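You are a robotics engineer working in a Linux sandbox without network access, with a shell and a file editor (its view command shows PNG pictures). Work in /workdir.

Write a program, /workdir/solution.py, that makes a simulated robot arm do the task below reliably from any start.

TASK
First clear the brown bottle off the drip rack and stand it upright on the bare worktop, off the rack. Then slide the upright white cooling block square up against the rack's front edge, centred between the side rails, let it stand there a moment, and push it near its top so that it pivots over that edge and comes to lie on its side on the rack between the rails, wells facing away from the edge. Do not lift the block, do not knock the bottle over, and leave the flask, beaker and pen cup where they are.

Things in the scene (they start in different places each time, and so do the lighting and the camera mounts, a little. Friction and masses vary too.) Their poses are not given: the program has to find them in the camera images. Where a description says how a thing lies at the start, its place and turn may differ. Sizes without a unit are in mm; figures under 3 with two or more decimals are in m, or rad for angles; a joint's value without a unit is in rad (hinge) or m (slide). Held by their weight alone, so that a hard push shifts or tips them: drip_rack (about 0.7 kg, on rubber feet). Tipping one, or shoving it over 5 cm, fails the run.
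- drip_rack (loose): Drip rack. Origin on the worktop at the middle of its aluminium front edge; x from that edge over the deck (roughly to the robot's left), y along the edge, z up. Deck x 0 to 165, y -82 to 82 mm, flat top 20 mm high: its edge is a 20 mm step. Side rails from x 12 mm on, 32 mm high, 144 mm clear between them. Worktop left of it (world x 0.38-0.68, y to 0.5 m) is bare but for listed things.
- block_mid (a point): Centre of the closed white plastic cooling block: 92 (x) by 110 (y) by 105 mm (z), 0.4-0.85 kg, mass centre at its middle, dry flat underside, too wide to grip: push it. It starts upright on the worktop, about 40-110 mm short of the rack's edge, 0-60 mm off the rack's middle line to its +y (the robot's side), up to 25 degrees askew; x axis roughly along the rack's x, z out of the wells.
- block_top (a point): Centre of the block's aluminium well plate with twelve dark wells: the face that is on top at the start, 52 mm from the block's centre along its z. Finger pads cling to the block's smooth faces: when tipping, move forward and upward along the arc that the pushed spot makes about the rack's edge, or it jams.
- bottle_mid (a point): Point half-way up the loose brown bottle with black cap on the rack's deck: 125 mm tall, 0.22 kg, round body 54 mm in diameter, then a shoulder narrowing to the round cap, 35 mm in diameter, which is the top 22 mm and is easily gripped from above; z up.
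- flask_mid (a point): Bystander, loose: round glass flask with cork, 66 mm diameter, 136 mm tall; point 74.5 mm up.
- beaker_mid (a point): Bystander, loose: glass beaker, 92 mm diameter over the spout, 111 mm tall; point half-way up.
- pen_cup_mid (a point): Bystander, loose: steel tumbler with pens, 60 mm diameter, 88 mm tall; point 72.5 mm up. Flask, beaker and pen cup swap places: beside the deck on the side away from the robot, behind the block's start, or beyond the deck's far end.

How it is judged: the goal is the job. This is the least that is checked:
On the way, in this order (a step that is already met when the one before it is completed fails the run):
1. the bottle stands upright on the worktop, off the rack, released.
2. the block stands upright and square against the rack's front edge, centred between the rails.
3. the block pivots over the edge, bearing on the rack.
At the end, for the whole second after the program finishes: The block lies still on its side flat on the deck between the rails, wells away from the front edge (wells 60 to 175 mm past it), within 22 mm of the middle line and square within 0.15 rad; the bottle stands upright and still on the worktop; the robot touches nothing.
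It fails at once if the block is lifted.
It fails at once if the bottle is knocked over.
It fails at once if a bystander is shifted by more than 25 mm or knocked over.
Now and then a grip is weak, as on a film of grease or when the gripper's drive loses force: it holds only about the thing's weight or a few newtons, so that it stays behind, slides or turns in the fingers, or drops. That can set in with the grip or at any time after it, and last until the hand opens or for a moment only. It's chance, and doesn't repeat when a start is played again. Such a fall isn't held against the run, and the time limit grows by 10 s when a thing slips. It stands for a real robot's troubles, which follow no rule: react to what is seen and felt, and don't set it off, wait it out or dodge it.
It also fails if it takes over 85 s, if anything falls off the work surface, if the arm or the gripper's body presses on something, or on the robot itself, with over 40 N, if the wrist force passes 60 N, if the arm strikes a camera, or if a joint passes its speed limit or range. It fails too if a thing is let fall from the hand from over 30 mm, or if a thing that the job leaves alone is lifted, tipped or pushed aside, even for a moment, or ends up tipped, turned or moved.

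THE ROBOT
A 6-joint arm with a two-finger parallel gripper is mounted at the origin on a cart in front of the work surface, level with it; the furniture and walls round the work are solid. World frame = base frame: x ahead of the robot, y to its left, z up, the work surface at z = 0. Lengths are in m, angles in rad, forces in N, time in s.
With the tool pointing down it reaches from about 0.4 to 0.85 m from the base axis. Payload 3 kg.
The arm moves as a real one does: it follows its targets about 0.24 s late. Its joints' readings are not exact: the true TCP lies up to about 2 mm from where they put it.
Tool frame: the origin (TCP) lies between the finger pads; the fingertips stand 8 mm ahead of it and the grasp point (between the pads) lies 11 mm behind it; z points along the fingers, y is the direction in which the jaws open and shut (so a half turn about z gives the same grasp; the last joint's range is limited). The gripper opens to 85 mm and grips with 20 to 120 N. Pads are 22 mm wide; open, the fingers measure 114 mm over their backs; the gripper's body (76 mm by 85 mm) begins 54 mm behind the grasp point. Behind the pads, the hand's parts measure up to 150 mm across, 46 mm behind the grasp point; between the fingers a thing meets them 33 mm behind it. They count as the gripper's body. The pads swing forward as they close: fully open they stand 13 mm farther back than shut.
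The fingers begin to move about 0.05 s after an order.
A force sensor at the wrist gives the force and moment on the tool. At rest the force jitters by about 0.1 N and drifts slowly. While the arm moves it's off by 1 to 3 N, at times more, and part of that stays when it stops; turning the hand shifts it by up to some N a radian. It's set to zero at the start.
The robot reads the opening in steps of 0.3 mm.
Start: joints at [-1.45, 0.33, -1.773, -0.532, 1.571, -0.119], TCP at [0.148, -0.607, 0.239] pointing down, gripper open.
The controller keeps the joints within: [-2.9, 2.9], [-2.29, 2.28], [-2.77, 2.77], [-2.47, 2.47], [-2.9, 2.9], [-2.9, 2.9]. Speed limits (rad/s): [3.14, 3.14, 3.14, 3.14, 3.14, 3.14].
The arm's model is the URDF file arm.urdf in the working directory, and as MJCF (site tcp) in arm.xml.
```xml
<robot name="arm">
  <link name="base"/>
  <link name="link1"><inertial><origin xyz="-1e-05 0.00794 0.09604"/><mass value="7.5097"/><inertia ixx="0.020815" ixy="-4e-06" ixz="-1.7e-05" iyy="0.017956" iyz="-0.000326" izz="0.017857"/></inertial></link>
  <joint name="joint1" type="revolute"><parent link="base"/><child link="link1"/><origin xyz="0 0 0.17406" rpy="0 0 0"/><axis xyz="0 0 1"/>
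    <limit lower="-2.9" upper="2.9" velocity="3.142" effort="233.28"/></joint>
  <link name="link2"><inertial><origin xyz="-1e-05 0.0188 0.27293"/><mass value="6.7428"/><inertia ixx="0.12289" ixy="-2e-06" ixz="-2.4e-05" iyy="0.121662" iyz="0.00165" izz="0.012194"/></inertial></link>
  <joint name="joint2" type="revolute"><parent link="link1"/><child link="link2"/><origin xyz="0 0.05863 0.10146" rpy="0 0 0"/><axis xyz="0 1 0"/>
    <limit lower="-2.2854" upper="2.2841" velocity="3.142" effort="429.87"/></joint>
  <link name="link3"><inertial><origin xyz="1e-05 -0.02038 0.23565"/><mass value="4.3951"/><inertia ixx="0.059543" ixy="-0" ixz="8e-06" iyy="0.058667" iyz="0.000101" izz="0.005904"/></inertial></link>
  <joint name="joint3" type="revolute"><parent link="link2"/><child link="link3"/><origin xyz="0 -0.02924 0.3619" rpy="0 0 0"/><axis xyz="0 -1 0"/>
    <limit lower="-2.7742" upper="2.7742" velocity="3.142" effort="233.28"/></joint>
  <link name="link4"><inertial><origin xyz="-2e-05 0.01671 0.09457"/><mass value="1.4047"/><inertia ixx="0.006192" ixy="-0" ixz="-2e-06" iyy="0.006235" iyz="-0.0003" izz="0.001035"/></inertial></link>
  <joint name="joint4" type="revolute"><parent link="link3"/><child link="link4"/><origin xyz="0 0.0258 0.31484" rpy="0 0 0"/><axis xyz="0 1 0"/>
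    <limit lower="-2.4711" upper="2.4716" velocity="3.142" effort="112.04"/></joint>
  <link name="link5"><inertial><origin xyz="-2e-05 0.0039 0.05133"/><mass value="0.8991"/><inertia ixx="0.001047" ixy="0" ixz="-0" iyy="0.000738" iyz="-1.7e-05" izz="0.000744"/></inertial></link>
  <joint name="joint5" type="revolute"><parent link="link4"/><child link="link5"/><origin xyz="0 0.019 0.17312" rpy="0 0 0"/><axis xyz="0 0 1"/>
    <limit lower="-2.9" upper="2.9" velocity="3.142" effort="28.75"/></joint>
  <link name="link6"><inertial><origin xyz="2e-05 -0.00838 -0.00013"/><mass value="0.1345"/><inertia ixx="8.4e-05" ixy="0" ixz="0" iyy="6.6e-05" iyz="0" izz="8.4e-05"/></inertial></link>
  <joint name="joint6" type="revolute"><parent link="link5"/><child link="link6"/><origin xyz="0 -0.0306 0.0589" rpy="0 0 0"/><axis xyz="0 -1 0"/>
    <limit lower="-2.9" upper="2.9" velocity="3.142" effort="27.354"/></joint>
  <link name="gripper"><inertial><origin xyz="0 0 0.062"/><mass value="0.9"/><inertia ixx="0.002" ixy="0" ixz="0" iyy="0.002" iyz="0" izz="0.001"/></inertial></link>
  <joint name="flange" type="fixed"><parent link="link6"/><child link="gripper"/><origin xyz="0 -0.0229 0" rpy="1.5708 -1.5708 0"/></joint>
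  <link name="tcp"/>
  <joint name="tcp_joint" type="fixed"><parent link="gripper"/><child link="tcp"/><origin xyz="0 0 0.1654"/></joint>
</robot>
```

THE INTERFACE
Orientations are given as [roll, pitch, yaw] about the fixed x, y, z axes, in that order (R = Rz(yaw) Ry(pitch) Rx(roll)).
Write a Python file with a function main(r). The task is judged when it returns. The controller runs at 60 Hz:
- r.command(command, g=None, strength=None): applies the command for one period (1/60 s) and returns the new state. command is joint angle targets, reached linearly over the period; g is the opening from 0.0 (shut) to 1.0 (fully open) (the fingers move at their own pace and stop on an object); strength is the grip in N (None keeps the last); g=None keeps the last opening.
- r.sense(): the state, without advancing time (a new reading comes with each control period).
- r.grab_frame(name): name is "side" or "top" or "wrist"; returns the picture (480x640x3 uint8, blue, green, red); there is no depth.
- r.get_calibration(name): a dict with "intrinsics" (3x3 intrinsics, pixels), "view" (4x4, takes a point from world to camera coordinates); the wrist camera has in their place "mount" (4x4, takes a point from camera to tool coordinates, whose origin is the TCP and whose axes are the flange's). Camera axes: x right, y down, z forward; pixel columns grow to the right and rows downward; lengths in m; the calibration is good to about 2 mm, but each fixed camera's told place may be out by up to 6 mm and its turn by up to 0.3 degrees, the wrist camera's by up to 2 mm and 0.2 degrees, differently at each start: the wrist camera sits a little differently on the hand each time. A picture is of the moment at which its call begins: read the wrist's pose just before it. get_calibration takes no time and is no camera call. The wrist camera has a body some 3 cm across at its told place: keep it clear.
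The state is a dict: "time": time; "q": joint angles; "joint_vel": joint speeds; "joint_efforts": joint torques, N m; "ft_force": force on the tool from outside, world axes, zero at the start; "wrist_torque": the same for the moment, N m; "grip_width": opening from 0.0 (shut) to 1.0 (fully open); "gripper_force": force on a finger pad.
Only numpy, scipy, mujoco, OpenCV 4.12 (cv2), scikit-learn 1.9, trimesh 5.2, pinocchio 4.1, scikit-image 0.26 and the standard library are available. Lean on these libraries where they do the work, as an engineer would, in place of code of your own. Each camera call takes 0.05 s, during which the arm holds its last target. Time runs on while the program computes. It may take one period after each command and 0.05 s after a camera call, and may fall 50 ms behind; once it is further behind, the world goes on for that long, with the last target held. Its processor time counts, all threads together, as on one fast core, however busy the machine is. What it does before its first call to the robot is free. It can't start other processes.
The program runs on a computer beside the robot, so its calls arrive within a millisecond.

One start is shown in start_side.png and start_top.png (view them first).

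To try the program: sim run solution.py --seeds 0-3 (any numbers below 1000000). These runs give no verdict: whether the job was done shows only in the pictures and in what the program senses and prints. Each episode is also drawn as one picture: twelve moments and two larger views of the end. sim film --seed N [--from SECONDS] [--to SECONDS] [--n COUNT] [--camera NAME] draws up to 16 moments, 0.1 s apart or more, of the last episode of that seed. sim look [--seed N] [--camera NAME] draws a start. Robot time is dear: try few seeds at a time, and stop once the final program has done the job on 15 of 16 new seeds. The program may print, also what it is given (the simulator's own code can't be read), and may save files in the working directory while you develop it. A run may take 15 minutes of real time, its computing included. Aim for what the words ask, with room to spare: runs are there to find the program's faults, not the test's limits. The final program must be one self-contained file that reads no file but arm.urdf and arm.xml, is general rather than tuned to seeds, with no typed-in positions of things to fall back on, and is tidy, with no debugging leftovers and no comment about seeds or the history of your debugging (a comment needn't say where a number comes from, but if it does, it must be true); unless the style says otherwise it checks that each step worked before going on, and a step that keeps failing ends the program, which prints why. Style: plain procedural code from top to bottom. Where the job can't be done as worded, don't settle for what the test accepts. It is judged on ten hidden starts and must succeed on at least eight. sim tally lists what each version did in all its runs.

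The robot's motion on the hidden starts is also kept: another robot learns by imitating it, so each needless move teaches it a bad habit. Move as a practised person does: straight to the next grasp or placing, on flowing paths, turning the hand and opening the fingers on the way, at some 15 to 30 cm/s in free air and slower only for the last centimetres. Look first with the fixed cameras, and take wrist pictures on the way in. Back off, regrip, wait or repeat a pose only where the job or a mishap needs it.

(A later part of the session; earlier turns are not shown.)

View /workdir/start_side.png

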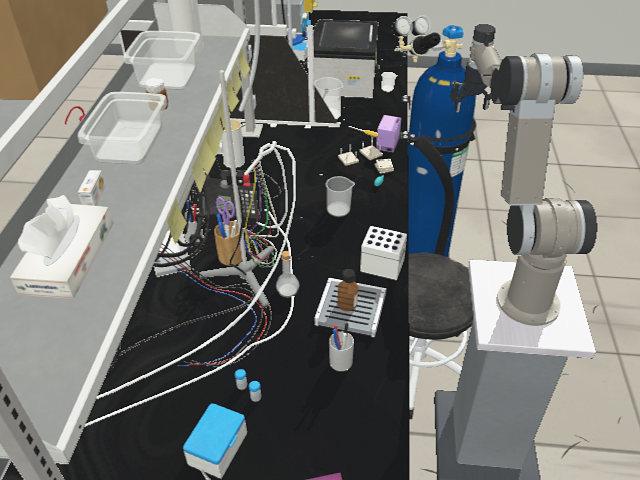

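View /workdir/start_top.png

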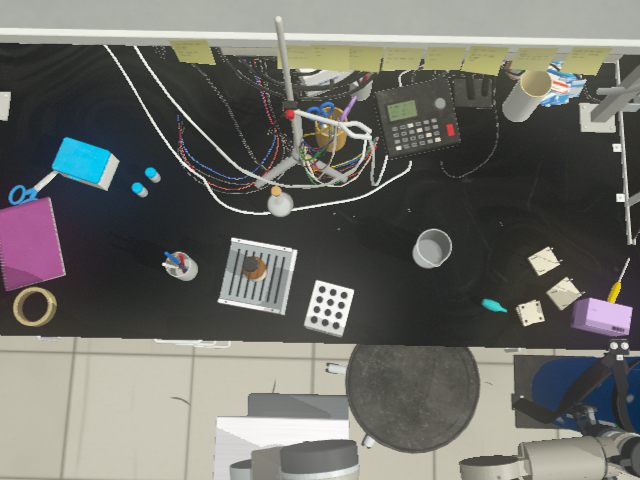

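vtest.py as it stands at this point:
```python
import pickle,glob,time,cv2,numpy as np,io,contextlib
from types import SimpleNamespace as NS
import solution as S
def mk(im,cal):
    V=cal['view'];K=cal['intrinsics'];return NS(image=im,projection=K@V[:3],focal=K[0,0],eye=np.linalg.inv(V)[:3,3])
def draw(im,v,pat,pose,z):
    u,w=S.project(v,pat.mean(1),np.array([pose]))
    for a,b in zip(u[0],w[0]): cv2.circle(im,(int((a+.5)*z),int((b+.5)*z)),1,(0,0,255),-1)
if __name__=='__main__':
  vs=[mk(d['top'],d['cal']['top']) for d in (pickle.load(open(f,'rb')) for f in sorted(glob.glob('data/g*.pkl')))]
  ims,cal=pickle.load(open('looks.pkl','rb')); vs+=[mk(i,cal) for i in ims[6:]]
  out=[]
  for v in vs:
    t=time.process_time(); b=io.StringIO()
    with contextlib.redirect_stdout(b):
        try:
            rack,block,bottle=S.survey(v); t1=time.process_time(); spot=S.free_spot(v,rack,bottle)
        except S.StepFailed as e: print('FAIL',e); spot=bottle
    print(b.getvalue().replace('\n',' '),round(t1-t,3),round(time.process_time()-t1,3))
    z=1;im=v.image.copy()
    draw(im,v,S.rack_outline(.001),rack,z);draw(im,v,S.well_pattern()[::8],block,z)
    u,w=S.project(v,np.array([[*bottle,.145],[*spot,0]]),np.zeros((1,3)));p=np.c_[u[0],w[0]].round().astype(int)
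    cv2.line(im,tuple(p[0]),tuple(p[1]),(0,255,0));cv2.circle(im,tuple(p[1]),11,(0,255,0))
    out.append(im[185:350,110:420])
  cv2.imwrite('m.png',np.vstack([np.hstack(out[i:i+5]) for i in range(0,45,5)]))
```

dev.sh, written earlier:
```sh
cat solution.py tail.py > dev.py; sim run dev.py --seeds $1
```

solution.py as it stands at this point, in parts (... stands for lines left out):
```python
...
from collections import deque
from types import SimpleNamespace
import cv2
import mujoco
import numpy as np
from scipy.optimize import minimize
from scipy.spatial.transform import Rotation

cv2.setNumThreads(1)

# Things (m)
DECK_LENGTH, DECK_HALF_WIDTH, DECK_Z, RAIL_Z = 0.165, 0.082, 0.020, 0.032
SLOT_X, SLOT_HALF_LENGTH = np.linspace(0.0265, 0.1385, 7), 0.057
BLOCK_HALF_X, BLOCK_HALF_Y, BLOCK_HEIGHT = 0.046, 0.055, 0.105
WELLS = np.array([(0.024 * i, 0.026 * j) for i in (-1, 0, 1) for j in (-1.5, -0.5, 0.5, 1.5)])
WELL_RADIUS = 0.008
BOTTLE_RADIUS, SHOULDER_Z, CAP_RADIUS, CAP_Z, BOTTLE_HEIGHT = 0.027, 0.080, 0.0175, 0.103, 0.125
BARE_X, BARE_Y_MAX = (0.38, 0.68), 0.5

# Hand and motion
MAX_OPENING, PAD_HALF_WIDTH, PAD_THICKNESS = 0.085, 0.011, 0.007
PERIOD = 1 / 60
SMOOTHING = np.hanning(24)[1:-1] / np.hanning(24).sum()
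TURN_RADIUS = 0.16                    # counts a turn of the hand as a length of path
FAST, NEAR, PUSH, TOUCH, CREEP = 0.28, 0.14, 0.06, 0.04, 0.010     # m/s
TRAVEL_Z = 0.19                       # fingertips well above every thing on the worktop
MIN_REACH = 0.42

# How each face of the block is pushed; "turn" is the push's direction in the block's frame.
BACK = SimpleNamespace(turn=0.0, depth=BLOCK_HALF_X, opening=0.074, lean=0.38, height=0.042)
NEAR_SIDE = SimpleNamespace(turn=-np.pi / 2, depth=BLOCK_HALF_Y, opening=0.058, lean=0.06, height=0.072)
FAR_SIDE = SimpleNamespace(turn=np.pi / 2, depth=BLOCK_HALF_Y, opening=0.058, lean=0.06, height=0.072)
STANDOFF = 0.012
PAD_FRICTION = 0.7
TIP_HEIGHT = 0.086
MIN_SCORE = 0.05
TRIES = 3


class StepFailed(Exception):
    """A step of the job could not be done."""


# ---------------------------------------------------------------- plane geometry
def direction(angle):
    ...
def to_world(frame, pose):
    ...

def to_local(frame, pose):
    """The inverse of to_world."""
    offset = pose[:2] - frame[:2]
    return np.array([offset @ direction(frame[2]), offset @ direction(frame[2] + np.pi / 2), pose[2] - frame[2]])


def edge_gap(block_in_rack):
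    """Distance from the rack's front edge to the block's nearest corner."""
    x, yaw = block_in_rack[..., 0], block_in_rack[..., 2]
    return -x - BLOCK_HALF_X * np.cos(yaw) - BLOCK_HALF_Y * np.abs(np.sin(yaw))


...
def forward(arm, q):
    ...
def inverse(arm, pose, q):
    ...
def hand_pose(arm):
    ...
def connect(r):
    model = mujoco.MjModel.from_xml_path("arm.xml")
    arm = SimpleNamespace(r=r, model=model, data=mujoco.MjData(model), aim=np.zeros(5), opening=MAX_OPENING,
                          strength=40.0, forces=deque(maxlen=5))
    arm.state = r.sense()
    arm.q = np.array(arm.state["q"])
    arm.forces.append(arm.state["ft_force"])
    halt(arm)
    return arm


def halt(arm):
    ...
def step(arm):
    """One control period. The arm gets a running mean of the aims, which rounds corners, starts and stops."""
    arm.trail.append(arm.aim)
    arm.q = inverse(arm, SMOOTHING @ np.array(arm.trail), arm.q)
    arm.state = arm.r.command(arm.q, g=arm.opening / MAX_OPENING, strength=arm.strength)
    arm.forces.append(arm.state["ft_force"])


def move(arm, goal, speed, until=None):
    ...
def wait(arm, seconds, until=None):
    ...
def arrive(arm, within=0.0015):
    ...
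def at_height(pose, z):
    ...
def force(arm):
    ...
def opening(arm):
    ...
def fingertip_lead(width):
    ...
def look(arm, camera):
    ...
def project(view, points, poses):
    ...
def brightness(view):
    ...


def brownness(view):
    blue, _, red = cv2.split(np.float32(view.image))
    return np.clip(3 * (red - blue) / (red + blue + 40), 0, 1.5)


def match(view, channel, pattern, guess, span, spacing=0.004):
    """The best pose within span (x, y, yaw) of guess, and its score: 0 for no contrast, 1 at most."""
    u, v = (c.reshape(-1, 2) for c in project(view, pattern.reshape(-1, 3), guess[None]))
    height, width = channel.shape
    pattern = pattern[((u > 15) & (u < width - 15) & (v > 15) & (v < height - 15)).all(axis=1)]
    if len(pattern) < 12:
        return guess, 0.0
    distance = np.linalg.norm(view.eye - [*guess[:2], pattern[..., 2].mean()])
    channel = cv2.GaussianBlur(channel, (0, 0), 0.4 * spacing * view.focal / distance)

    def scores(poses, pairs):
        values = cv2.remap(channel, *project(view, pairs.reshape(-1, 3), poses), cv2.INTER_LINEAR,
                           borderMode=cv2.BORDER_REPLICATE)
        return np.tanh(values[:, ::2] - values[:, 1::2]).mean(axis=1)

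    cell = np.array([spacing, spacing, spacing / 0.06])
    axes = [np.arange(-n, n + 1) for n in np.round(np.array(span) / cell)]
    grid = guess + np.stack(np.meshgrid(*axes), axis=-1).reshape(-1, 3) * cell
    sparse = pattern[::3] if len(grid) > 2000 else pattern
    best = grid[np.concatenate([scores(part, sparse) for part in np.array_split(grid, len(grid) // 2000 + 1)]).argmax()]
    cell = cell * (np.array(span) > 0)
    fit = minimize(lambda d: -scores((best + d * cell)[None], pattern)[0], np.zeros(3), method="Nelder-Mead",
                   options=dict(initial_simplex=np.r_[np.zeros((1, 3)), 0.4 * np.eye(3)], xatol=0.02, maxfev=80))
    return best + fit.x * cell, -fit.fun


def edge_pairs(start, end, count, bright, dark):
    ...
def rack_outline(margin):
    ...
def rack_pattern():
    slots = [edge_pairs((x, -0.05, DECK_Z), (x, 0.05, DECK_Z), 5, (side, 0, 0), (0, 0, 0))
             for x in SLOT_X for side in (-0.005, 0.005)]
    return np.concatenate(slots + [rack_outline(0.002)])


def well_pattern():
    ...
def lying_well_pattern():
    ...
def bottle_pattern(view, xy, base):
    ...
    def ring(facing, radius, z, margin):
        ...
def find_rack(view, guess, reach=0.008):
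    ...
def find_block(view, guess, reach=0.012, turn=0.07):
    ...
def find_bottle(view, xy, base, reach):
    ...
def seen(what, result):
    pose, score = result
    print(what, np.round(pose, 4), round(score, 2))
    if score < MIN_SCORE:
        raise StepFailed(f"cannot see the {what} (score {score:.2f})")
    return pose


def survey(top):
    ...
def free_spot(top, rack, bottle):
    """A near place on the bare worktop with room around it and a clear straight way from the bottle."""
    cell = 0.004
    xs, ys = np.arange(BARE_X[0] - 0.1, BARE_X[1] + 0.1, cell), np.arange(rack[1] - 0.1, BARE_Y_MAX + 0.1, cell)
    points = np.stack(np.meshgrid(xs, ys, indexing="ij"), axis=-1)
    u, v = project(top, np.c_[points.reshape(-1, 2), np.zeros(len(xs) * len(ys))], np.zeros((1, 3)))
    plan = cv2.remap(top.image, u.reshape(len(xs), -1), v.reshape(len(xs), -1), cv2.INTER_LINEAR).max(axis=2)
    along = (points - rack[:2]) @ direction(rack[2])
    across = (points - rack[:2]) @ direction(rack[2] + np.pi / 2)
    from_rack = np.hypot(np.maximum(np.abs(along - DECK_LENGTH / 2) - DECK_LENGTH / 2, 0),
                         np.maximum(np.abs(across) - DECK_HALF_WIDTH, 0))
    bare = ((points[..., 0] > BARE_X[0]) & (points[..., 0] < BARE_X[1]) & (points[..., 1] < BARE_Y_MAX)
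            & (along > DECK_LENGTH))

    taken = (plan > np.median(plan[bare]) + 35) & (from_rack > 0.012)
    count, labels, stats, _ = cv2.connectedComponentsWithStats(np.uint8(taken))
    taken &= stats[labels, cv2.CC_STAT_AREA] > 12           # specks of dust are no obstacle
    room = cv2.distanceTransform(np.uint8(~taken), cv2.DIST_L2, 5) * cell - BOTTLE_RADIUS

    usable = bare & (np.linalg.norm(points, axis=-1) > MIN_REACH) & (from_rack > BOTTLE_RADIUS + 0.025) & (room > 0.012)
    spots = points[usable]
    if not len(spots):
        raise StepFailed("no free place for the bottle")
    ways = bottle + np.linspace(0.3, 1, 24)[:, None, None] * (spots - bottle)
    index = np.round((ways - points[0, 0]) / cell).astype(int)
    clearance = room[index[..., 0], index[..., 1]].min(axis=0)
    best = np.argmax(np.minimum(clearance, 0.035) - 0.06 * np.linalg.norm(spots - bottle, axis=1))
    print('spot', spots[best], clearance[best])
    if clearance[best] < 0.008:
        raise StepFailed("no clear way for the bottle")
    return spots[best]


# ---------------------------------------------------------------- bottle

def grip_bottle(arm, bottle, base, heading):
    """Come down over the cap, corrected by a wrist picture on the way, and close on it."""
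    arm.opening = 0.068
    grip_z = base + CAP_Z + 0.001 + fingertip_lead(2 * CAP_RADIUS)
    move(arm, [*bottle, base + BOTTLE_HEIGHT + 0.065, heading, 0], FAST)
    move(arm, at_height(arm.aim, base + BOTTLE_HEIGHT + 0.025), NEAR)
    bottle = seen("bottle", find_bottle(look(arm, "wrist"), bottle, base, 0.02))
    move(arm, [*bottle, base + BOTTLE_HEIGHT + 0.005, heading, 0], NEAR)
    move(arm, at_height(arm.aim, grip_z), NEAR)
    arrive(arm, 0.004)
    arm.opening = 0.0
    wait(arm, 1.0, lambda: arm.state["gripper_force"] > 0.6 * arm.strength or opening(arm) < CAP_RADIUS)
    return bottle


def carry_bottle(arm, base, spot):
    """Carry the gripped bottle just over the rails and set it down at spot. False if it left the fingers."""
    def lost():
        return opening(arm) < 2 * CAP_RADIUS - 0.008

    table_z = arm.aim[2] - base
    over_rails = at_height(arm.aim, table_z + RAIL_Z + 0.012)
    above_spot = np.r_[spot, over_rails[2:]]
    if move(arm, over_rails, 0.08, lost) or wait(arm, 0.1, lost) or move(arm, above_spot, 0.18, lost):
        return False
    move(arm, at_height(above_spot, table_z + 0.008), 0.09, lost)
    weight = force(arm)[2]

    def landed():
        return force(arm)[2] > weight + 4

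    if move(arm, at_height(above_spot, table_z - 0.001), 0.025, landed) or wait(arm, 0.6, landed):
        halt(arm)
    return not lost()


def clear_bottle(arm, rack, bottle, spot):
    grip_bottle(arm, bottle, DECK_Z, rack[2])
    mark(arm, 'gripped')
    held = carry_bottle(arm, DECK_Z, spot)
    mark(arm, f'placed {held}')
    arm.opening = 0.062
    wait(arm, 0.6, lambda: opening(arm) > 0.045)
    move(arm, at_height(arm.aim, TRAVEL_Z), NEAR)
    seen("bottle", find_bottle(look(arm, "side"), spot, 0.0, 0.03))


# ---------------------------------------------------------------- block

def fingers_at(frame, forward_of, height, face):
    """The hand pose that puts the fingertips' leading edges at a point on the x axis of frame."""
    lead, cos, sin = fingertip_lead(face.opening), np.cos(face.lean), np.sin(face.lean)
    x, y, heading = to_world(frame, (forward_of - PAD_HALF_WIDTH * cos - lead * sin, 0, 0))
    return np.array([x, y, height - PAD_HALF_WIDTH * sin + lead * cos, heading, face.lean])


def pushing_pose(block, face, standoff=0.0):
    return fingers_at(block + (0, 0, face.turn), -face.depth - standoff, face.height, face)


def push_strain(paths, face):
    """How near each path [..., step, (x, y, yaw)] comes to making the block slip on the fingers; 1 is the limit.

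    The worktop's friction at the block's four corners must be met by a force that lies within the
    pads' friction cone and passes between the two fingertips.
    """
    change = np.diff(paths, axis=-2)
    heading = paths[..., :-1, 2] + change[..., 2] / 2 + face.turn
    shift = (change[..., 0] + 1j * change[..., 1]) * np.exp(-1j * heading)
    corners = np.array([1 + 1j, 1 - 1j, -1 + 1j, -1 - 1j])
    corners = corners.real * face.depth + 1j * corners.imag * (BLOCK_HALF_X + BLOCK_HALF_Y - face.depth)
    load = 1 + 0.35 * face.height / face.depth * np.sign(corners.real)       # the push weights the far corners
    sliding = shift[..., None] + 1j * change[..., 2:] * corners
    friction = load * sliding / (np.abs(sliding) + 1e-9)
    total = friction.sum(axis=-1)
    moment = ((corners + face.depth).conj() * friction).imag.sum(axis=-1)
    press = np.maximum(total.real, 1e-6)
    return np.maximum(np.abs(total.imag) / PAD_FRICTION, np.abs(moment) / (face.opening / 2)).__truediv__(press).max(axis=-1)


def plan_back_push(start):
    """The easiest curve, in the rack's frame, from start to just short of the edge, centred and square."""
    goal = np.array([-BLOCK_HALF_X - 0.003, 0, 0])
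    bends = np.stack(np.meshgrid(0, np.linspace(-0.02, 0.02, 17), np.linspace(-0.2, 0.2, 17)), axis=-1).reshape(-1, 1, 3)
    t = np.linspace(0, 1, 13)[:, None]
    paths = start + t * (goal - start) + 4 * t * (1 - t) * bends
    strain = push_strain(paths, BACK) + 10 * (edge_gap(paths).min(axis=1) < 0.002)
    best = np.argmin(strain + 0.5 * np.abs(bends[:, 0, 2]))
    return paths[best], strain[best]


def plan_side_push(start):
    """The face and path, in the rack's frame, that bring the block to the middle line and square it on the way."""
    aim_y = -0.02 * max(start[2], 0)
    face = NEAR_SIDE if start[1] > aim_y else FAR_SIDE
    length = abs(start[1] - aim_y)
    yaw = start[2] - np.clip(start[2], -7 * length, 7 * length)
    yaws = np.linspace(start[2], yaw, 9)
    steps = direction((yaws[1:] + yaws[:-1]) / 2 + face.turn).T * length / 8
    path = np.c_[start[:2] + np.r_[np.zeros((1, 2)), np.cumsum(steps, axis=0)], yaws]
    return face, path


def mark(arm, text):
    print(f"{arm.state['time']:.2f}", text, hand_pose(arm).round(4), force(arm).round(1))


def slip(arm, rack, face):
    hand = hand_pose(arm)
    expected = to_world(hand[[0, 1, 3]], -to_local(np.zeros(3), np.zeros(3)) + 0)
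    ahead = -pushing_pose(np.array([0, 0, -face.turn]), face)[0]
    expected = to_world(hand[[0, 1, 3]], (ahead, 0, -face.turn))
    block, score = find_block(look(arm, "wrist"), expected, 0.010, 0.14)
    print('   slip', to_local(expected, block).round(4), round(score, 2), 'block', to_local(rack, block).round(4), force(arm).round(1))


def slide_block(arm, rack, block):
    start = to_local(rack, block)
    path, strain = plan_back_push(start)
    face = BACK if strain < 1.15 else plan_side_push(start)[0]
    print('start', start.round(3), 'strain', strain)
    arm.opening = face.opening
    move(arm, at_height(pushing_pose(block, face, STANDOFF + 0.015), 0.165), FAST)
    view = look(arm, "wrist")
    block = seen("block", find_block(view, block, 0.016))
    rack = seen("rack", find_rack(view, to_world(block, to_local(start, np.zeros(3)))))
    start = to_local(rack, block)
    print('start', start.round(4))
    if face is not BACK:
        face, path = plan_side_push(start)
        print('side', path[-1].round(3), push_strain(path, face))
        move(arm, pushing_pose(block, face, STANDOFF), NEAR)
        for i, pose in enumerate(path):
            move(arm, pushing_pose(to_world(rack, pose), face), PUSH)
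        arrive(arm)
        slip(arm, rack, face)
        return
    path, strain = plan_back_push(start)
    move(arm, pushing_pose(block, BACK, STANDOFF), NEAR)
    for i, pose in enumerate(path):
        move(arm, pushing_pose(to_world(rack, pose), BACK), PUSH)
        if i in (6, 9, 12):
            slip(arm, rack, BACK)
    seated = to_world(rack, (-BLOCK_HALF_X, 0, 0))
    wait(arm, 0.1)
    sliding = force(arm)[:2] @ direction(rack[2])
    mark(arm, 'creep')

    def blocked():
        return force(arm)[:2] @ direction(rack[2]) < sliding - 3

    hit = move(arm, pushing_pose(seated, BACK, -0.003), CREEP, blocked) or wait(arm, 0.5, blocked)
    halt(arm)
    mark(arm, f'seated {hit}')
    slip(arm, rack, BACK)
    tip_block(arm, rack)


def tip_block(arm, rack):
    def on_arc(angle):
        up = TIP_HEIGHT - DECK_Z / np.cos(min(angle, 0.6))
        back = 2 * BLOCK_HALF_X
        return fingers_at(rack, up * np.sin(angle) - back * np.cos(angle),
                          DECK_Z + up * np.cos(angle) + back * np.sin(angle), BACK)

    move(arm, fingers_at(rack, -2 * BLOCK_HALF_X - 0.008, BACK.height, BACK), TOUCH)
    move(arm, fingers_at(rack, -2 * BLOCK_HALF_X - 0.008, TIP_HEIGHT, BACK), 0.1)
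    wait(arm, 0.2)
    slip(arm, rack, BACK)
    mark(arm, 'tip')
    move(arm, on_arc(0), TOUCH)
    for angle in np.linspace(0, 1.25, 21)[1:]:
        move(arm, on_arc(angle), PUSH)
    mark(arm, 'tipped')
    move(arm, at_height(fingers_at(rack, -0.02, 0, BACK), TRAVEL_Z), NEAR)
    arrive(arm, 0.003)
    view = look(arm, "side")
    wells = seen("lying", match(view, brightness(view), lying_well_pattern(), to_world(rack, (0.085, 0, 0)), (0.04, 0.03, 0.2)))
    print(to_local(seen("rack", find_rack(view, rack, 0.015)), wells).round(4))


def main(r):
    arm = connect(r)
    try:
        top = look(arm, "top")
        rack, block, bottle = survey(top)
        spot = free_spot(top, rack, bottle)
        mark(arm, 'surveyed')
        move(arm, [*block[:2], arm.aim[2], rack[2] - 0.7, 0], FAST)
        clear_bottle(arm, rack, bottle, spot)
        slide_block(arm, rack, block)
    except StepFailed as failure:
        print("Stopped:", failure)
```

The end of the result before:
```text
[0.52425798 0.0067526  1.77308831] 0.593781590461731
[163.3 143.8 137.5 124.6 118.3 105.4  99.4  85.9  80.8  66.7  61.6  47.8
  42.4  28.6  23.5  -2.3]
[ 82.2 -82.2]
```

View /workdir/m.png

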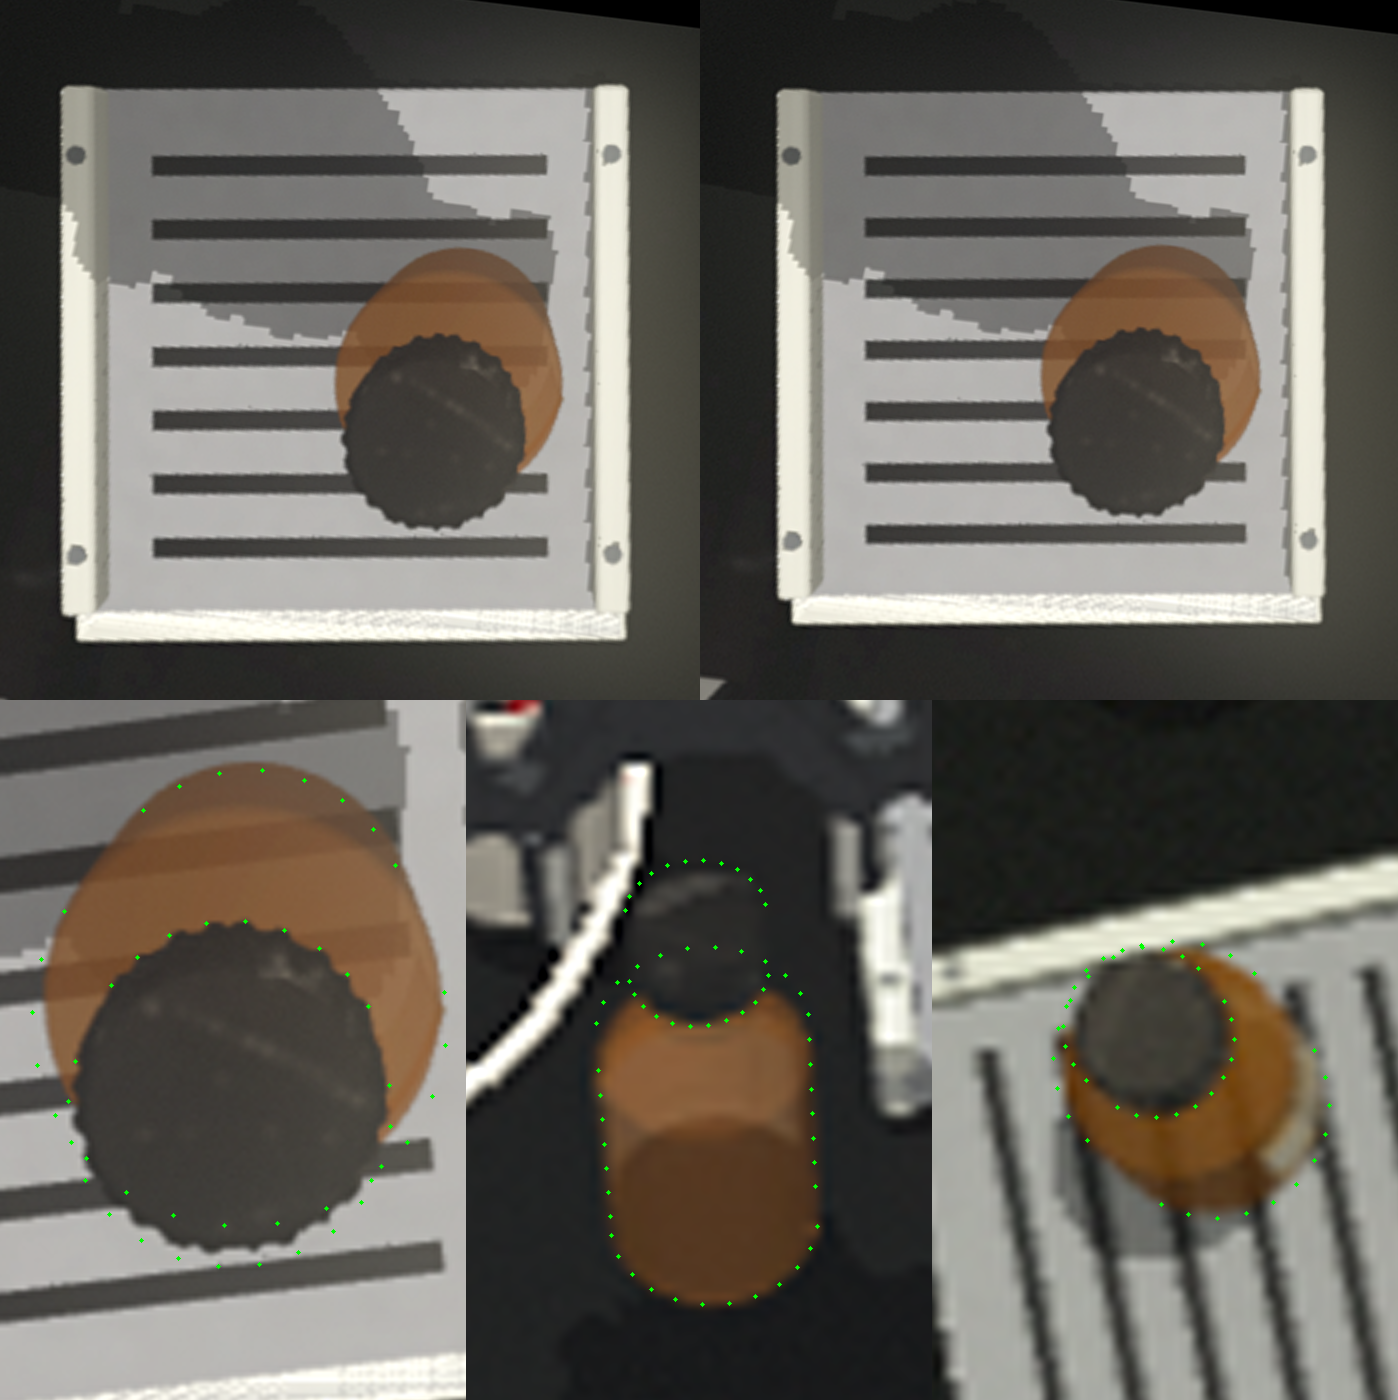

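```bash
cd /workdir; python - <<'E'
s=open('solution.py').read()
s=s[:s.index('# ---------------------------------------------------------------- bottle')]
def rep(a,b):
    global s
    assert s.count(a)==1,a
    s=s.replace(a,b)
rep("SLOT_X, SLOT_HALF_LENGTH = np.linspace(0.0265, 0.1385, 7), 0.057","SLOT_X, SLOT_HALF_WIDTH = np.linspace(0.028, 0.142, 7), 0.0027")
rep("0.027, 0.080, 0.0175","0.027, 0.072, 0.0175")
rep("MAX_OPENING, PAD_HALF_WIDTH, PAD_THICKNESS = 0.085, 0.011, 0.007","MAX_OPENING, PAD_HALF_WIDTH, GRIP_FORCE = 0.085, 0.011, 30.0")
rep("""opening=MAX_OPENING,
                          strength=40.0, forces""","""opening=MAX_OPENING,
                          forces""")
rep("strength=arm.strength","strength=GRIP_FORCE")
rep("""STANDOFF = 0.012
PAD_FRICTION = 0.7
TIP_HEIGHT = 0.086
MIN_SCORE = 0.05
TRIES = 3
""","""STANDOFF = 0.012
PAD_FRICTION = 0.7
TIP_HEIGHT = 0.084
MIN_SCORE, MIN_BOTTLE_SCORE = 0.3, 0.12
TRIES = 4
""")
rep("""    slots = [edge_pairs((x, -0.05, DECK_Z), (x, 0.05, DECK_Z), 5, (side, 0, 0), (0, 0, 0))
             for x in SLOT_X for side in (-0.005, 0.005)]""","""    bright, dark = np.array([SLOT_HALF_WIDTH + 0.002, 0, 0]), np.array([SLOT_HALF_WIDTH - 0.002, 0, 0])
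    slots = [edge_pairs((x, -0.05, DECK_Z), (x, 0.05, DECK_Z), 5, s * bright, s * dark) for x in SLOT_X for s in (-1, 1)]""")
rep("""def match(view""","""def contrast(view, channel, pattern, poses):
    \"\"\"The pattern's score at each pose: 0 for no contrast, 1 at most.\"\"\"
    values = cv2.remap(channel, *project(view, pattern.reshape(-1, 3), poses), cv2.INTER_LINEAR,
                       borderMode=cv2.BORDER_REPLICATE)
    return np.tanh(values[:, ::2] - values[:, 1::2]).mean(axis=1)


def match(view""")
rep("and its score: 0 for no contrast, 1 at most.","and its score.")
rep("""
    def scores(poses, pairs):
        values = cv2.remap(channel, *project(view, pairs.reshape(-1, 3), poses), cv2.INTER_LINEAR,
                           borderMode=cv2.BORDER_REPLICATE)
        return np.tanh(values[:, ::2] - values[:, 1::2]).mean(axis=1)
""","")
rep("""    best = grid[np.concatenate([scores(part, sparse) for part in np.array_split(grid, len(grid) // 2000 + 1)]).argmax()]
""","""    parts = np.array_split(grid, len(grid) // 2000 + 1)
    best = grid[np.concatenate([contrast(view, channel, sparse, part) for part in parts]).argmax()]
""")
rep("""    fit = minimize(lambda d: -scores((best + d * cell)[None], pattern)[0], np.zeros(3), method="Nelder-Mead",
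""","""    fit = minimize(lambda d: -contrast(view, channel, pattern, (best + d * cell)[None])[0], np.zeros(3),
                   method="Nelder-Mead",
""")
rep("""    print(what, np.round(pose, 4), round(score, 2))
    if score < MIN_SCORE:""","""    print(what, np.round(pose, 4), round(score, 2))  #DBG
    if score < (MIN_BOTTLE_SCORE if what == "bottle" else MIN_SCORE):""")
rep("    print('spot', spots[best], clearance[best])\n","    print('spot', spots[best], clearance[best])  #DBG\n")
rep("""    along = (points - rack[:2]) @ direction(rack[2])
    across = (points - rack[:2]) @ direction(rack[2] + np.pi / 2)
    from_rack = np.hypot(np.maximum(np.abs(along - DECK_LENGTH / 2) - DECK_LENGTH / 2, 0),
                         np.maximum(np.abs(across) - DECK_HALF_WIDTH, 0))
""","""    from_rack = rack_distance(rack, points)
""")
rep("& (along > DECK_LENGTH))","& ((points - rack[:2]) @ direction(rack[2]) > DECK_LENGTH))")
rep("count, labels, stats","_, labels, stats")
rep("""def edge_gap(""","""def rack_distance(rack, points):
    \"\"\"Distance of points (x, y) from the rack's footprint.\"\"\"
    along = np.abs((points - rack[:2]) @ direction(rack[2]) - DECK_LENGTH / 2) - DECK_LENGTH / 2
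    across = np.abs((points - rack[:2]) @ direction(rack[2] + np.pi / 2)) - DECK_HALF_WIDTH
    return np.hypot(np.maximum(along, 0), np.maximum(across, 0))


def edge_gap(""")
s+='''# ---------------------------------------------------------------- bottle

def mark(arm, text):  #DBG
    print(f"{arm.state['time']:.2f}", text, hand_pose(arm).round(4), force(arm).round(1))  #DBG


def grip_bottle(arm, rack, bottle, base):
    """Come down over the cap and close on it. Returns the rack and the bottle as the wrist camera saw them on the way."""
    arm.opening = 0.068
    move(arm, [*bottle, base + BOTTLE_HEIGHT + 0.065, rack[2], 0], FAST)
    move(arm, at_height(arm.aim, base + BOTTLE_HEIGHT + 0.035), NEAR)
    view = look(arm, "wrist")
    found = seen("bottle", find_bottle(view, bottle, base, 0.02))
    if base > 0:
        rack = seen("rack", find_rack(view, rack + (*(found - bottle), 0)))
    move(arm, [*found, base + BOTTLE_HEIGHT + 0.010, arm.aim[3], 0], NEAR)
    move(arm, at_height(arm.aim, base + CAP_Z + 0.001 + fingertip_lead(2 * CAP_RADIUS)), NEAR)
    arrive(arm, 0.004)
    arm.opening = 0.0
    wait(arm, 0.8, lambda: arm.state["gripper_force"] > 0.6 * GRIP_FORCE or opening(arm) < CAP_RADIUS)
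    return rack, found


def bottle_sag(arm, grip):
    """How far the bottle has slid down in the fingers; grip is its base's place from the TCP when it was taken."""
    place = hand_pose(arm)[:3] + grip
    view = look(arm, "wrist")
    channel = cv2.GaussianBlur(brownness(view), (0, 0), 3)
    sags = np.arange(-0.004, 0.03, 0.002)
    scores = [contrast(view, channel, bottle_pattern(view, place[:2], place[2] - sag), np.array([[*place[:2], 0]]))[0]
              for sag in sags]
    print('   sag', sags[np.argmax(scores)].round(3), np.round(max(scores), 2), force(arm).round(1), arm.state['gripper_force'])  #DBG
    return sags[np.argmax(scores)]


def set_down(arm, z):
    """Lower the hand until the bottle in it stands, which is expected at TCP height z."""
    hanging = force(arm)[2]

    def landed():
        return force(arm)[2] > hanging + 4 and hand_pose(arm)[2] < z + 0.022

    if (move(arm, at_height(arm.aim, z + 0.007), 0.09, landed) or move(arm, at_height(arm.aim, z - 0.0015), 0.03, landed)
            or wait(arm, 0.6, landed)):
        halt(arm)


def carry_bottle(arm, bottle, base, spot):
    """Carry the gripped bottle just over the rails and set it down at spot. False if the grip failed."""
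    def lost():
        return opening(arm) < 2 * CAP_RADIUS - 0.008

    bottle, _ = find_bottle(look(arm, "wrist"), bottle, base, 0.008)
    taken = hand_pose(arm)
    grip = np.r_[bottle, base] - taken[:3]
    print('   grip', grip.round(4))  #DBG
    carry_z = RAIL_Z + 0.013 - grip[2]
    if move(arm, at_height(arm.aim, carry_z), NEAR, lost):
        return False
    wait(arm, 0.8, lambda: lost() or hand_pose(arm)[2] > carry_z - 0.012)
    if lost():
        return False
    sag = bottle_sag(arm, grip)
    if sag > 0.005:
        set_down(arm, taken[2] + sag)
        return False
    if move(arm, np.r_[spot, arm.aim[2:]], 0.18, lost):
        return False
    set_down(arm, bottle_sag(arm, grip) - grip[2])
    return not lost()


def release_bottle(arm):
    arm.opening = 0.062
    wait(arm, 0.8, lambda: opening(arm) > 2 * CAP_RADIUS + 0.002)
    move(arm, at_height(arm.aim, TRAVEL_Z), 0.2)


def refind_bottle(arm, rack):
    """Where the bottle stands under the hand after a slip: its place and the height of its base."""
    arrive(arm, 0.004)
    view = look(arm, "wrist")
    on_deck, on_worktop = (find_bottle(view, arm.aim[:2], base, 0.08) for base in (DECK_Z, 0.0))
    base, result = (DECK_Z, on_deck) if rack_distance(rack, on_deck[0]) == 0 else (0.0, on_worktop)
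    bottle = seen("bottle", result)
    seen("bottle", find_bottle(look(arm, "side"), bottle, base, 0.02))
    return bottle, base


def clear_bottle(arm, top, rack, bottle):
    """Stand the bottle on the worktop. Returns the rack's pose as the wrist camera sees it."""
    rack_from_top, base = rack, DECK_Z
    for _ in range(TRIES):
        rack, bottle = grip_bottle(arm, rack, bottle, base)
        shift = rack[:2] - rack_from_top[:2]
        spot = free_spot(top, rack_from_top, bottle - shift) + shift
        mark(arm, 'gripped')  #DBG
        carried = carry_bottle(arm, bottle, base, spot)
        mark(arm, f'carried {carried}')  #DBG
        if not carried:
            print("The bottle slipped.")
            halt(arm)
        release_bottle(arm)
        if carried and find_bottle(look(arm, "side"), spot, 0.0, 0.02)[1] > MIN_BOTTLE_SCORE:
            return rack
        bottle, base = refind_bottle(arm, rack)
        if rack_distance(rack, bottle) > BOTTLE_RADIUS + 0.015:
            return rack
    raise StepFailed("the bottle keeps slipping")


# ---------------------------------------------------------------- block

def fingers_at(frame, x, z, width, lean):
    """The hand pose that puts the fingertips' leading edges at (x, 0, z) in frame, facing along its x axis."""
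    lead, cos, sin = fingertip_lead(width), np.cos(lean), np.sin(lean)
    x, y, heading = to_world(frame, (x - PAD_HALF_WIDTH * cos - lead * sin, 0, 0))
    return np.array([x, y, z - PAD_HALF_WIDTH * sin + lead * cos, heading, lean])


def pushing_pose(block, face, standoff=0.0):
    return fingers_at(block + (0, 0, face.turn), -face.depth - standoff, face.height, face.opening, face.lean)


def block_at_fingers(arm, face):
    """Where the block is if it sits squarely on the fingertips."""
    return to_local(to_local(pushing_pose(np.zeros(3), face)[[0, 1, 3]], np.zeros(3)) * 0, np.zeros(3)) * 0 + to_world(
        hand_pose(arm)[[0, 1, 3]], to_local(pushing_pose(np.zeros(3), face)[[0, 1, 3]], np.zeros(3)))


def push_strain(paths, face):
    """How near each path [..., step, (x, y, yaw)] comes to making the block slip on the fingers; 1 is the limit.

    The worktop's friction at the block's four corners must be met by a force that lies within the
    pads' friction cone and passes between the two fingertips. Plane vectors are complex numbers here.
    """
    change = np.diff(paths, axis=-2)
    heading = paths[..., :-1, 2] + change[..., 2] / 2 + face.turn
    shift = (change[..., 0] + 1j * change[..., 1]) * np.exp(-1j * heading)
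    half_width = BLOCK_HALF_X + BLOCK_HALF_Y - face.depth
    corners = np.array([x * face.depth + 1j * y * half_width for x in (-1, 1) for y in (-1, 1)])
    load = 1 + 0.35 * face.height / face.depth * np.sign(corners.real)       # the push weights the far corners
    sliding = shift[..., None] + 1j * change[..., 2:] * corners
    friction = load * sliding / (np.abs(sliding) + 1e-9)
    total = friction.sum(axis=-1)
    moment = ((corners + face.depth).conj() * friction).imag.sum(axis=-1)
    press_needed = np.maximum(np.abs(total.imag) / PAD_FRICTION, np.abs(moment) / (face.opening / 2))
    return (press_needed / np.maximum(total.real, 1e-6)).max(axis=-1)


def plan_back_push(start):
    """The easiest curve from start to just short of the edge, centred and square, and its strain."""
    goal = np.array([-BLOCK_HALF_X - 0.003, 0, 0])
    bends = np.stack(np.meshgrid(0, np.linspace(-0.02, 0.02, 17), np.linspace(-0.2, 0.2, 17)), axis=-1).reshape(-1, 1, 3)
    t = np.linspace(0, 1, 13)[:, None]
    paths = start + t * (goal - start) + 4 * t * (1 - t) * bends
    strain = push_strain(paths, BACK) + 10 * (edge_gap(paths).min(axis=1) < 0.002)
    best = np.argmin(strain + 0.5 * np.abs(bends[:, 0, 2]))
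    return paths[best], strain[best]


def plan_side_push(start, face):
    """An arc from start to the middle line that squares the block as far as its length allows."""
    length = abs(start[1] + 0.02 * max(start[2], 0))
    yaws = np.linspace(start[2], start[2] - np.clip(start[2], -6 * length, 6 * length), 9)
    steps = direction((yaws[1:] + yaws[:-1]) / 2 + face.turn).T * length / 8
    return np.c_[start[:2] + np.cumsum(np.r_[np.zeros((1, 2)), steps], axis=0), yaws]


def choose_face(start):
    """From behind if that one push can also centre the block, else first from the side."""
    print('start', start.round(4), 'strain', plan_back_push(start)[1])  #DBG
    if abs(start[1]) < 0.006 or plan_back_push(start)[1] < 1.1:
        return BACK
    return NEAR_SIDE if start[1] > 0 else FAR_SIDE


def approach_block(arm, rack, start, face):
    """Come down beside a face. Returns the block's pose in the rack's frame from a wrist picture on the way."""
    arm.opening = face.opening
    block = to_world(rack, start)
    move(arm, at_height(pushing_pose(block, face, STANDOFF + 0.012), BLOCK_HEIGHT + 0.055), FAST)
    move(arm, at_height(pushing_pose(block, face, STANDOFF + 0.006), BLOCK_HEIGHT), 0.18)
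    block = seen("block", find_block(look(arm, "wrist"), block, turn=0.14))
    move(arm, pushing_pose(block, face, STANDOFF), NEAR)
    move(arm, pushing_pose(block, face), PUSH)
    print('   seen', to_local(rack, block).round(4))  #DBG
    return to_local(rack, block)


def push_from_side(arm, rack, start, face):
    """Returns where the block should then be, in the rack's frame."""
    path = plan_side_push(start, face)
    for pose in path[1:]:
        move(arm, pushing_pose(to_world(rack, pose), face), PUSH)
    arrive(arm, 0.003)
    block = block_at_fingers(arm, face)
    found, score = find_block(look(arm, "wrist"), block, 0.008, 0.14)
    print('   side', path[-1].round(4), to_local(rack, block).round(4), to_local(rack, found).round(4), round(score, 2), force(arm).round(1), arm.state['q'].round(2))  #DBG
    block = found if score > MIN_SCORE else block
    move(arm, pushing_pose(block, face, STANDOFF), PUSH)
    move(arm, at_height(arm.aim, BLOCK_HEIGHT + 0.035), 0.2)
    return to_local(rack, block)


def push_to_edge(arm, rack, start):
    """Steer the block up to the edge and back off. Returns the frame of the edge as the fingers met it."""
    path, _ = plan_back_push(start)
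    speed = min(PUSH, np.linalg.norm(path[-1, :2] - start[:2]) / 1.3)
    slip, allowance = np.zeros(3), np.zeros(3)
    for i in range(1, len(path)):
        allowance += (slip - allowance) / (len(path) - i)
        move(arm, pushing_pose(to_world(rack, path[i] - allowance), BACK), speed)
        if i in (6, 9):
            expected = block_at_fingers(arm, BACK)
            block, score = find_block(look(arm, "wrist"), to_world(expected, slip), 0.008)
            if score > MIN_SCORE:
                slip = np.clip(to_local(expected, block), (-0.004, -0.010, 0), (0.002, 0.010, 0))
            print('   slip', to_local(expected, block).round(4), round(score, 2), force(arm).round(1))  #DBG

    def resistance():
        return -force(arm)[:2] @ direction(rack[2])

    sliding = resistance()

    def blocked():
        return resistance() > sliding + 3 and to_local(rack, block_at_fingers(arm, BACK))[0] > -BLOCK_HALF_X - 0.003

    seated = to_world(rack, (-BLOCK_HALF_X, 0, 0) - allowance)
    if not move(arm, pushing_pose(seated, BACK, -0.002), CREEP, blocked):
        wait(arm, 0.45, blocked)
    halt(arm)
    mark(arm, f'seated {blocked()} {sliding:.1f}')  #DBG
    block = to_world(block_at_fingers(arm, BACK), (0, slip[1], 0))
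    print('   felt', to_local(rack, block).round(4))  #DBG
    move(arm, pushing_pose(block, BACK, 0.015), PUSH)
    move(arm, fingers_at(block, -BLOCK_HALF_X - STANDOFF, TIP_HEIGHT, BACK.opening, BACK.lean), 0.1)
    return np.r_[to_world(block, (BLOCK_HALF_X, 0, 0))[:2], rack[2]]


def block_from_side(arm, rack, guess, reach):
    """The upright block's pose in the rack's frame, both as the side camera sees them."""
    view = look(arm, "side")
    rack = seen("rack", match(view, brightness(view), rack_pattern(), rack, (0.02, 0.02, 0.05)))
    return to_local(rack, seen("block", find_block(view, to_world(rack, guess), reach, 0.2)))


def seat_block(arm, rack, start):
    """Stand the block square and centred against the edge. Returns the frame of the edge."""
    for _ in range(TRIES):
        face = choose_face(start)
        if face is not BACK:
            start = push_from_side(arm, rack, approach_block(arm, rack, start, face), face)
        edge = push_to_edge(arm, rack, approach_block(arm, rack, start, BACK))
        start = block_from_side(arm, rack, (-BLOCK_HALF_X, 0, 0), 0.024)
        print('   check', start.round(4))  #DBG
        if start[0] > -BLOCK_HALF_X - 0.004 and abs(start[1]) < 0.009 and abs(start[2]) < 0.05:
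            return edge
        print("The block is not yet square and centred against the edge.")
        move(arm, at_height(arm.aim, BLOCK_HEIGHT + 0.035), 0.2)
    raise StepFailed("cannot seat the block against the edge")


def tip_block(arm, edge):
    """Push near the block's top, along that spot's arc about the edge, until it falls onto the deck."""
    wait(arm, 0.15)
    mark(arm, 'tip')  #DBG
    for angle in np.linspace(0, 1.42, 22):
        # Until the face grips the edge it slides down it, the block's foot staying on the worktop.
        # The fingers ride a little outside of that arc, so that they never wedge the block.
        above_edge = TIP_HEIGHT - DECK_Z / np.cos(min(angle, 0.87)) + 0.007 * min(angle / 0.6, 1)
        x = above_edge * np.sin(angle) - 2 * BLOCK_HALF_X * np.cos(angle)
        z = above_edge * np.cos(angle) + 2 * BLOCK_HALF_X * np.sin(angle) + DECK_Z
        lean = np.interp(angle, (0.9, 1.42), (BACK.lean, 0.2))
        move(arm, fingers_at(edge, x, z, BACK.opening, lean), PUSH + 0.015 * (angle > 0.3) if angle else TOUCH)
    move(arm, at_height(arm.aim, TRAVEL_Z), NEAR)
    arrive(arm, 0.03)
    mark(arm, 'tipped')  #DBG


def lying_block(arm, rack):
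    """The well plate's pose in the rack's frame if the block lies on the deck, else None."""
    view = look(arm, "side")
    channel = brightness(view)
    rack = seen("rack", match(view, channel, rack_pattern(), rack, (0.02, 0.02, 0.05)))
    wells, score = match(view, channel, lying_well_pattern(), to_world(rack, (0.08, 0, 0)), (0.04, 0.028, 0.2))
    print('   lying', to_local(rack, wells).round(4), round(score, 2))  #DBG
    return to_local(rack, wells) if score > MIN_SCORE else None


def push_onto_deck(arm, rack, wells):
    """Push the lying block by its underside until it is well on the deck, centred and square."""
    def behind(pose, standoff):
        return fingers_at(to_world(rack, pose), -BLOCK_HEIGHT - standoff, DECK_Z + 0.04, BACK.opening, BACK.lean)

    goal = np.array([max(wells[0] + 0.015, 0.085), 0, 0])
    move(arm, at_height(behind(wells, 2 * STANDOFF), TRAVEL_Z - 0.03), FAST)
    move(arm, behind(wells, STANDOFF), NEAR)
    move(arm, behind(wells, 0), TOUCH)
    move(arm, behind(goal, 0), TOUCH)
    arrive(arm, 0.003)
    move(arm, behind(goal, 0.015), PUSH)
    move(arm, at_height(arm.aim, TRAVEL_Z), 0.2)
    arrive(arm, 0.03)


def lay_block(arm, rack, start):
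    for _ in range(TRIES):
        tip_block(arm, seat_block(arm, rack, start))
        wells = lying_block(arm, rack)
        if wells is not None:
            break
        print("The block did not go over.")
        start = block_from_side(arm, rack, (-BLOCK_HALF_X - 0.02, 0, 0), 0.04)
    else:
        raise StepFailed("the block does not tip")

    for _ in range(TRIES):
        if wells is None:
            raise StepFailed("the block no longer lies on the deck")
        if wells[0] > 0.065 and abs(wells[1]) < 0.016 and abs(wells[2]) < 0.1:
            return
        push_onto_deck(arm, rack, wells)
        wells = lying_block(arm, rack)
    raise StepFailed("cannot get the block square on the deck")


# ---------------------------------------------------------------- the job

def main(r):
    arm = connect(r)
    try:
        top = look(arm, "top")
        rack, block, bottle = survey(top)
        start = to_local(rack, block)
        move(arm, [*block[:2], arm.aim[2], rack[2] - 0.7, 0], FAST)
        rack = clear_bottle(arm, top, rack, bottle)
        lay_block(arm, rack, start)
        print("Done: the bottle stands on the worktop and the block lies on the rack.")
    except StepFailed as failure:
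        print("Stopped:", failure)
        halt(arm)
    arrive(arm, 0.003)
'''
rep("""    return to_local(to_local(pushing_pose(np.zeros(3), face)[[0, 1, 3]], np.zeros(3)) * 0, np.zeros(3)) * 0 + to_world(
        hand_pose(arm)[[0, 1, 3]], to_local(pushing_pose(np.zeros(3), face)[[0, 1, 3]], np.zeros(3)))
""","""    block_in_hand = to_local(pushing_pose(np.zeros(3), face)[[0, 1, 3]], np.zeros(3))
    return to_world(hand_pose(arm)[[0, 1, 3]], block_in_hand)
""")
open('solution.py','w').write(s)
E
python vtest.py | awk '{print}' | grep -c FAIL; sh dev.sh 6,9,32
```

```text
0
seed 6: ran (18.28 s)
  peaks (forces smoothed over 0.04 s; joint_speed as a share of its limit): {'wrist_N': 16.89, 'joint_speed': 0.24}
  printed:
    rack [ 0.4942 -0.1029  1.4589] 0.64
    block [ 0.4458 -0.1949  1.3079] 0.64
    bottle [0.5119 0.0043] 0.24
    bottle [0.512  0.0068] 0.42
    rack [ 0.4948 -0.1004  1.4594] 0.73
    spot [0.456      0.12111007] 0.03692559
    4.13 gripped [0.5124 0.0067 0.1304 1.4586 0.    ] [-0.6 -0.3  1.5]
       grip [ 0.0003 -0.0012 -0.1104]
       sag 0.0 0.28 [-0.9 -0.5 -1.4] 30.07467845280189
       sag 0.0 0.29 [ 0.7 -0.9 -1.6] 30.060827860725112
    6.83 carried True [4.570e-01 1.238e-01 1.101e-01 1.459e+00 4.000e-04] [-1.7  0.2  3.9]
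    start [-0.0969  0.0379 -0.151 ] strain 0.9931174253616616
    block [ 0.4456 -0.192   1.3134] 0.73
       seen [-0.0966  0.0387 -0.1461]
       slip [-0.0007  0.0057  0.0038] 0.72 [-2.5 -2.3 -0.7]
       slip [-0.0003  0.0087 -0.003 ] 0.71 [-3.4 -2.8  0.7]
    12.28 seated True 3.0 [ 0.4922 -0.2014  0.0362  1.4627  0.3804] [-2.6 -5.9  1.1]
       felt [-0.0452  0.0002  0.0033]
    rack [ 0.4942 -0.0973  1.454 ] 0.6
    block [ 0.4838 -0.1432  1.4479] 0.75
       check [-0.0468  0.005  -0.0061]
    13.18 tip [ 0.4828 -0.2124  0.0563  1.463   0.3826] [ 0.2  0.2 -0.2]
    16.42 tipped [ 0.4959 -0.0638  0.1618  1.4595  0.2023] [-0.  -0.5 -0.1]
    rack [ 0.4951 -0.0953  1.4566] 0.48
       lying [0.0672 0.0086 0.0164] 0.57
    Done: the bottle stands on the worktop and the block lies on the rack.
    log 1246352753
seed 9: ran (22.15 s)
  peaks (forces smoothed over 0.04 s; joint_speed as a share of its limit): {'wrist_N': 18.37, 'joint_speed': 0.6}
  printed:
    rack [ 0.5157 -0.0338  1.6759] 0.66
    block [ 0.4734 -0.1518  2.0318] 0.69
    bottle [0.5151 0.0287] 0.33
    bottle [0.5088 0.0286] 0.28
    rack [ 0.5108 -0.0333  1.6844] 0.6
    spot [0.528     0.1862315] 0.035375193
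    4.23 gripped [ 5.0910e-01  2.8500e-02  1.3040e-01  1.6757e+00 -2.0000e-04] [-0.8  0.2  1.5]
       grip [ 0.0006 -0.0017 -0.1104]
       sag 0.0 0.19 [-0.1 -0.4 -2.3] 30.06676610209979
       sag 0.0 0.2 [-0.1 -1.8 -2.3] 30.061507523059845
    7.07 carried True [5.2380e-01 1.8680e-01 1.1020e-01 1.6759e+00 2.0000e-04] [-2.2 -0.6  2.8]
    start [-0.113   0.0545  0.3559] strain 2.38345936337456
    block [ 0.4676 -0.1555  2.0338] 0.63
       seen [-0.1164  0.0568  0.3494]
       side [-0.1054 -0.0057  0.    ] [-0.1048 -0.0029  0.0156] [-0.1059 -0.0042  0.0144] 0.62 [-3.2  0.8 -2. ] [-0.48  0.51 -2.45 -1.45  1.61 -0.61]
    block [ 0.5285 -0.1365  1.6941] 0.63
       seen [-0.1045 -0.0058  0.0097]
       slip [-0.001  -0.      0.0003] 0.64 [  2.4 -10.    7.5]
       slip [-0.0008 -0.0005 -0.0026] 0.64 [ 2.3 -9.4  7.3]
    16.18 seated True 9.9 [ 0.5208 -0.135   0.0329  1.6833  0.3793] [  0.7 -13.    5.9]
       felt [-0.0466  0.0011 -0.0011]
    rack [ 0.512  -0.0199  1.6862] 0.55
    block [ 0.5179 -0.0641  1.6863] 0.72
       check [-0.0446 -0.0008  0.0001]
    17.05 tip [ 0.5225 -0.1465  0.0556  1.6834  0.3822] [-0.8 -0.4 -1.3]
    20.28 tipped [0.503  0.002  0.162  1.6846 0.2055] [ 0.  -0.2 -0.4]
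    rack [ 0.5116 -0.0203  1.6839] 0.38
       lying [0.0765 0.0005 0.0039] 0.4
    Done: the bottle stands on the worktop and the block lies on the rack.
    log 4067070008
seed 32: ran (21.58 s)
  peaks (forces smoothed over 0.04 s; joint_speed as a share of its limit): {'wrist_N': 17.82, 'joint_speed': 0.62}
  printed:
    rack [ 0.4955 -0.0697  1.428 ] 0.72
    block [ 0.4217 -0.1757  1.5758] 0.71
    bottle [0.4989 0.0444] 0.4
    bottle [0.4985 0.0358] 0.32
    rack [ 0.4969 -0.0768  1.4342] 0.49
    spot [0.548      0.14226066] 0.037787594
    4.23 gripped [4.9880e-01 3.6100e-02 1.3040e-01 1.4285e+00 1.0000e-04] [-0.3  0.7  1.7]
       grip [-0.0012 -0.0025 -0.1104]
       sag 0.0 0.24 [ 0.4 -0.2 -2.1] 30.070419169496745
       sag 0.0 0.26 [-0.3  0.7 -2.2] 30.07689713034779
    6.80 carried True [5.501e-01 1.353e-01 1.102e-01 1.428e+00 5.000e-04] [-0.9  0.1  2.3]
    start [-0.1154  0.058   0.1478] strain 1.8349870228127003
    block [ 0.4212 -0.189   1.5701] 0.68
       seen [-0.1215  0.0597  0.1359]
       side [-0.1173 -0.0025  0.    ] [-1.173e-01  1.000e-04  6.000e-03] [-0.1158 -0.0013  0.0057] 0.75 [-3.5  0.6  2.6] [-0.6   0.5  -2.55 -1.53  1.6  -0.46]
    block [ 0.4828 -0.191   1.4501] 0.74
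       seen [-0.1151 -0.0016  0.0159]
       slip [-0.0004  0.0008 -0.0025] 0.77 [-0.4 -3.8  2.8]
       slip [-0.0002  0.0005 -0.0073] 0.77 [-0.5 -3.9  2.1]
    15.62 seated True 2.4 [ 0.4834 -0.18    0.0363  1.434   0.3792] [-1.7 -5.5 -0.7]
       felt [-0.0486 -0.0001 -0.0002]
    rack [ 0.4961 -0.0714  1.4341] 0.6
    block [ 0.4914 -0.1169  1.424 ] 0.74
       check [-0.0457 -0.0016 -0.0101]
    16.48 tip [ 0.4817 -0.1915  0.0571  1.4336  0.3831] [-0.2 -0.3  0.9]
    19.72 tipped [ 0.499  -0.0438  0.1618  1.4344  0.202 ] [-0.2 -0.6 -0.2]
    rack [ 0.4952 -0.0692  1.4323] 0.46
       lying [0.0669 0.0004 0.0055] 0.46
    Done: the bottle stands on the worktop and the block lies on the rack.
    log 2532197832
seed 6 drawn, picture: /workdir/pics/film_14_6.png
seed 9 drawn, picture: /workdir/pics/film_14_9.png
seed 32 drawn, picture: /workdir/pics/film_14_32.png
3 run
```

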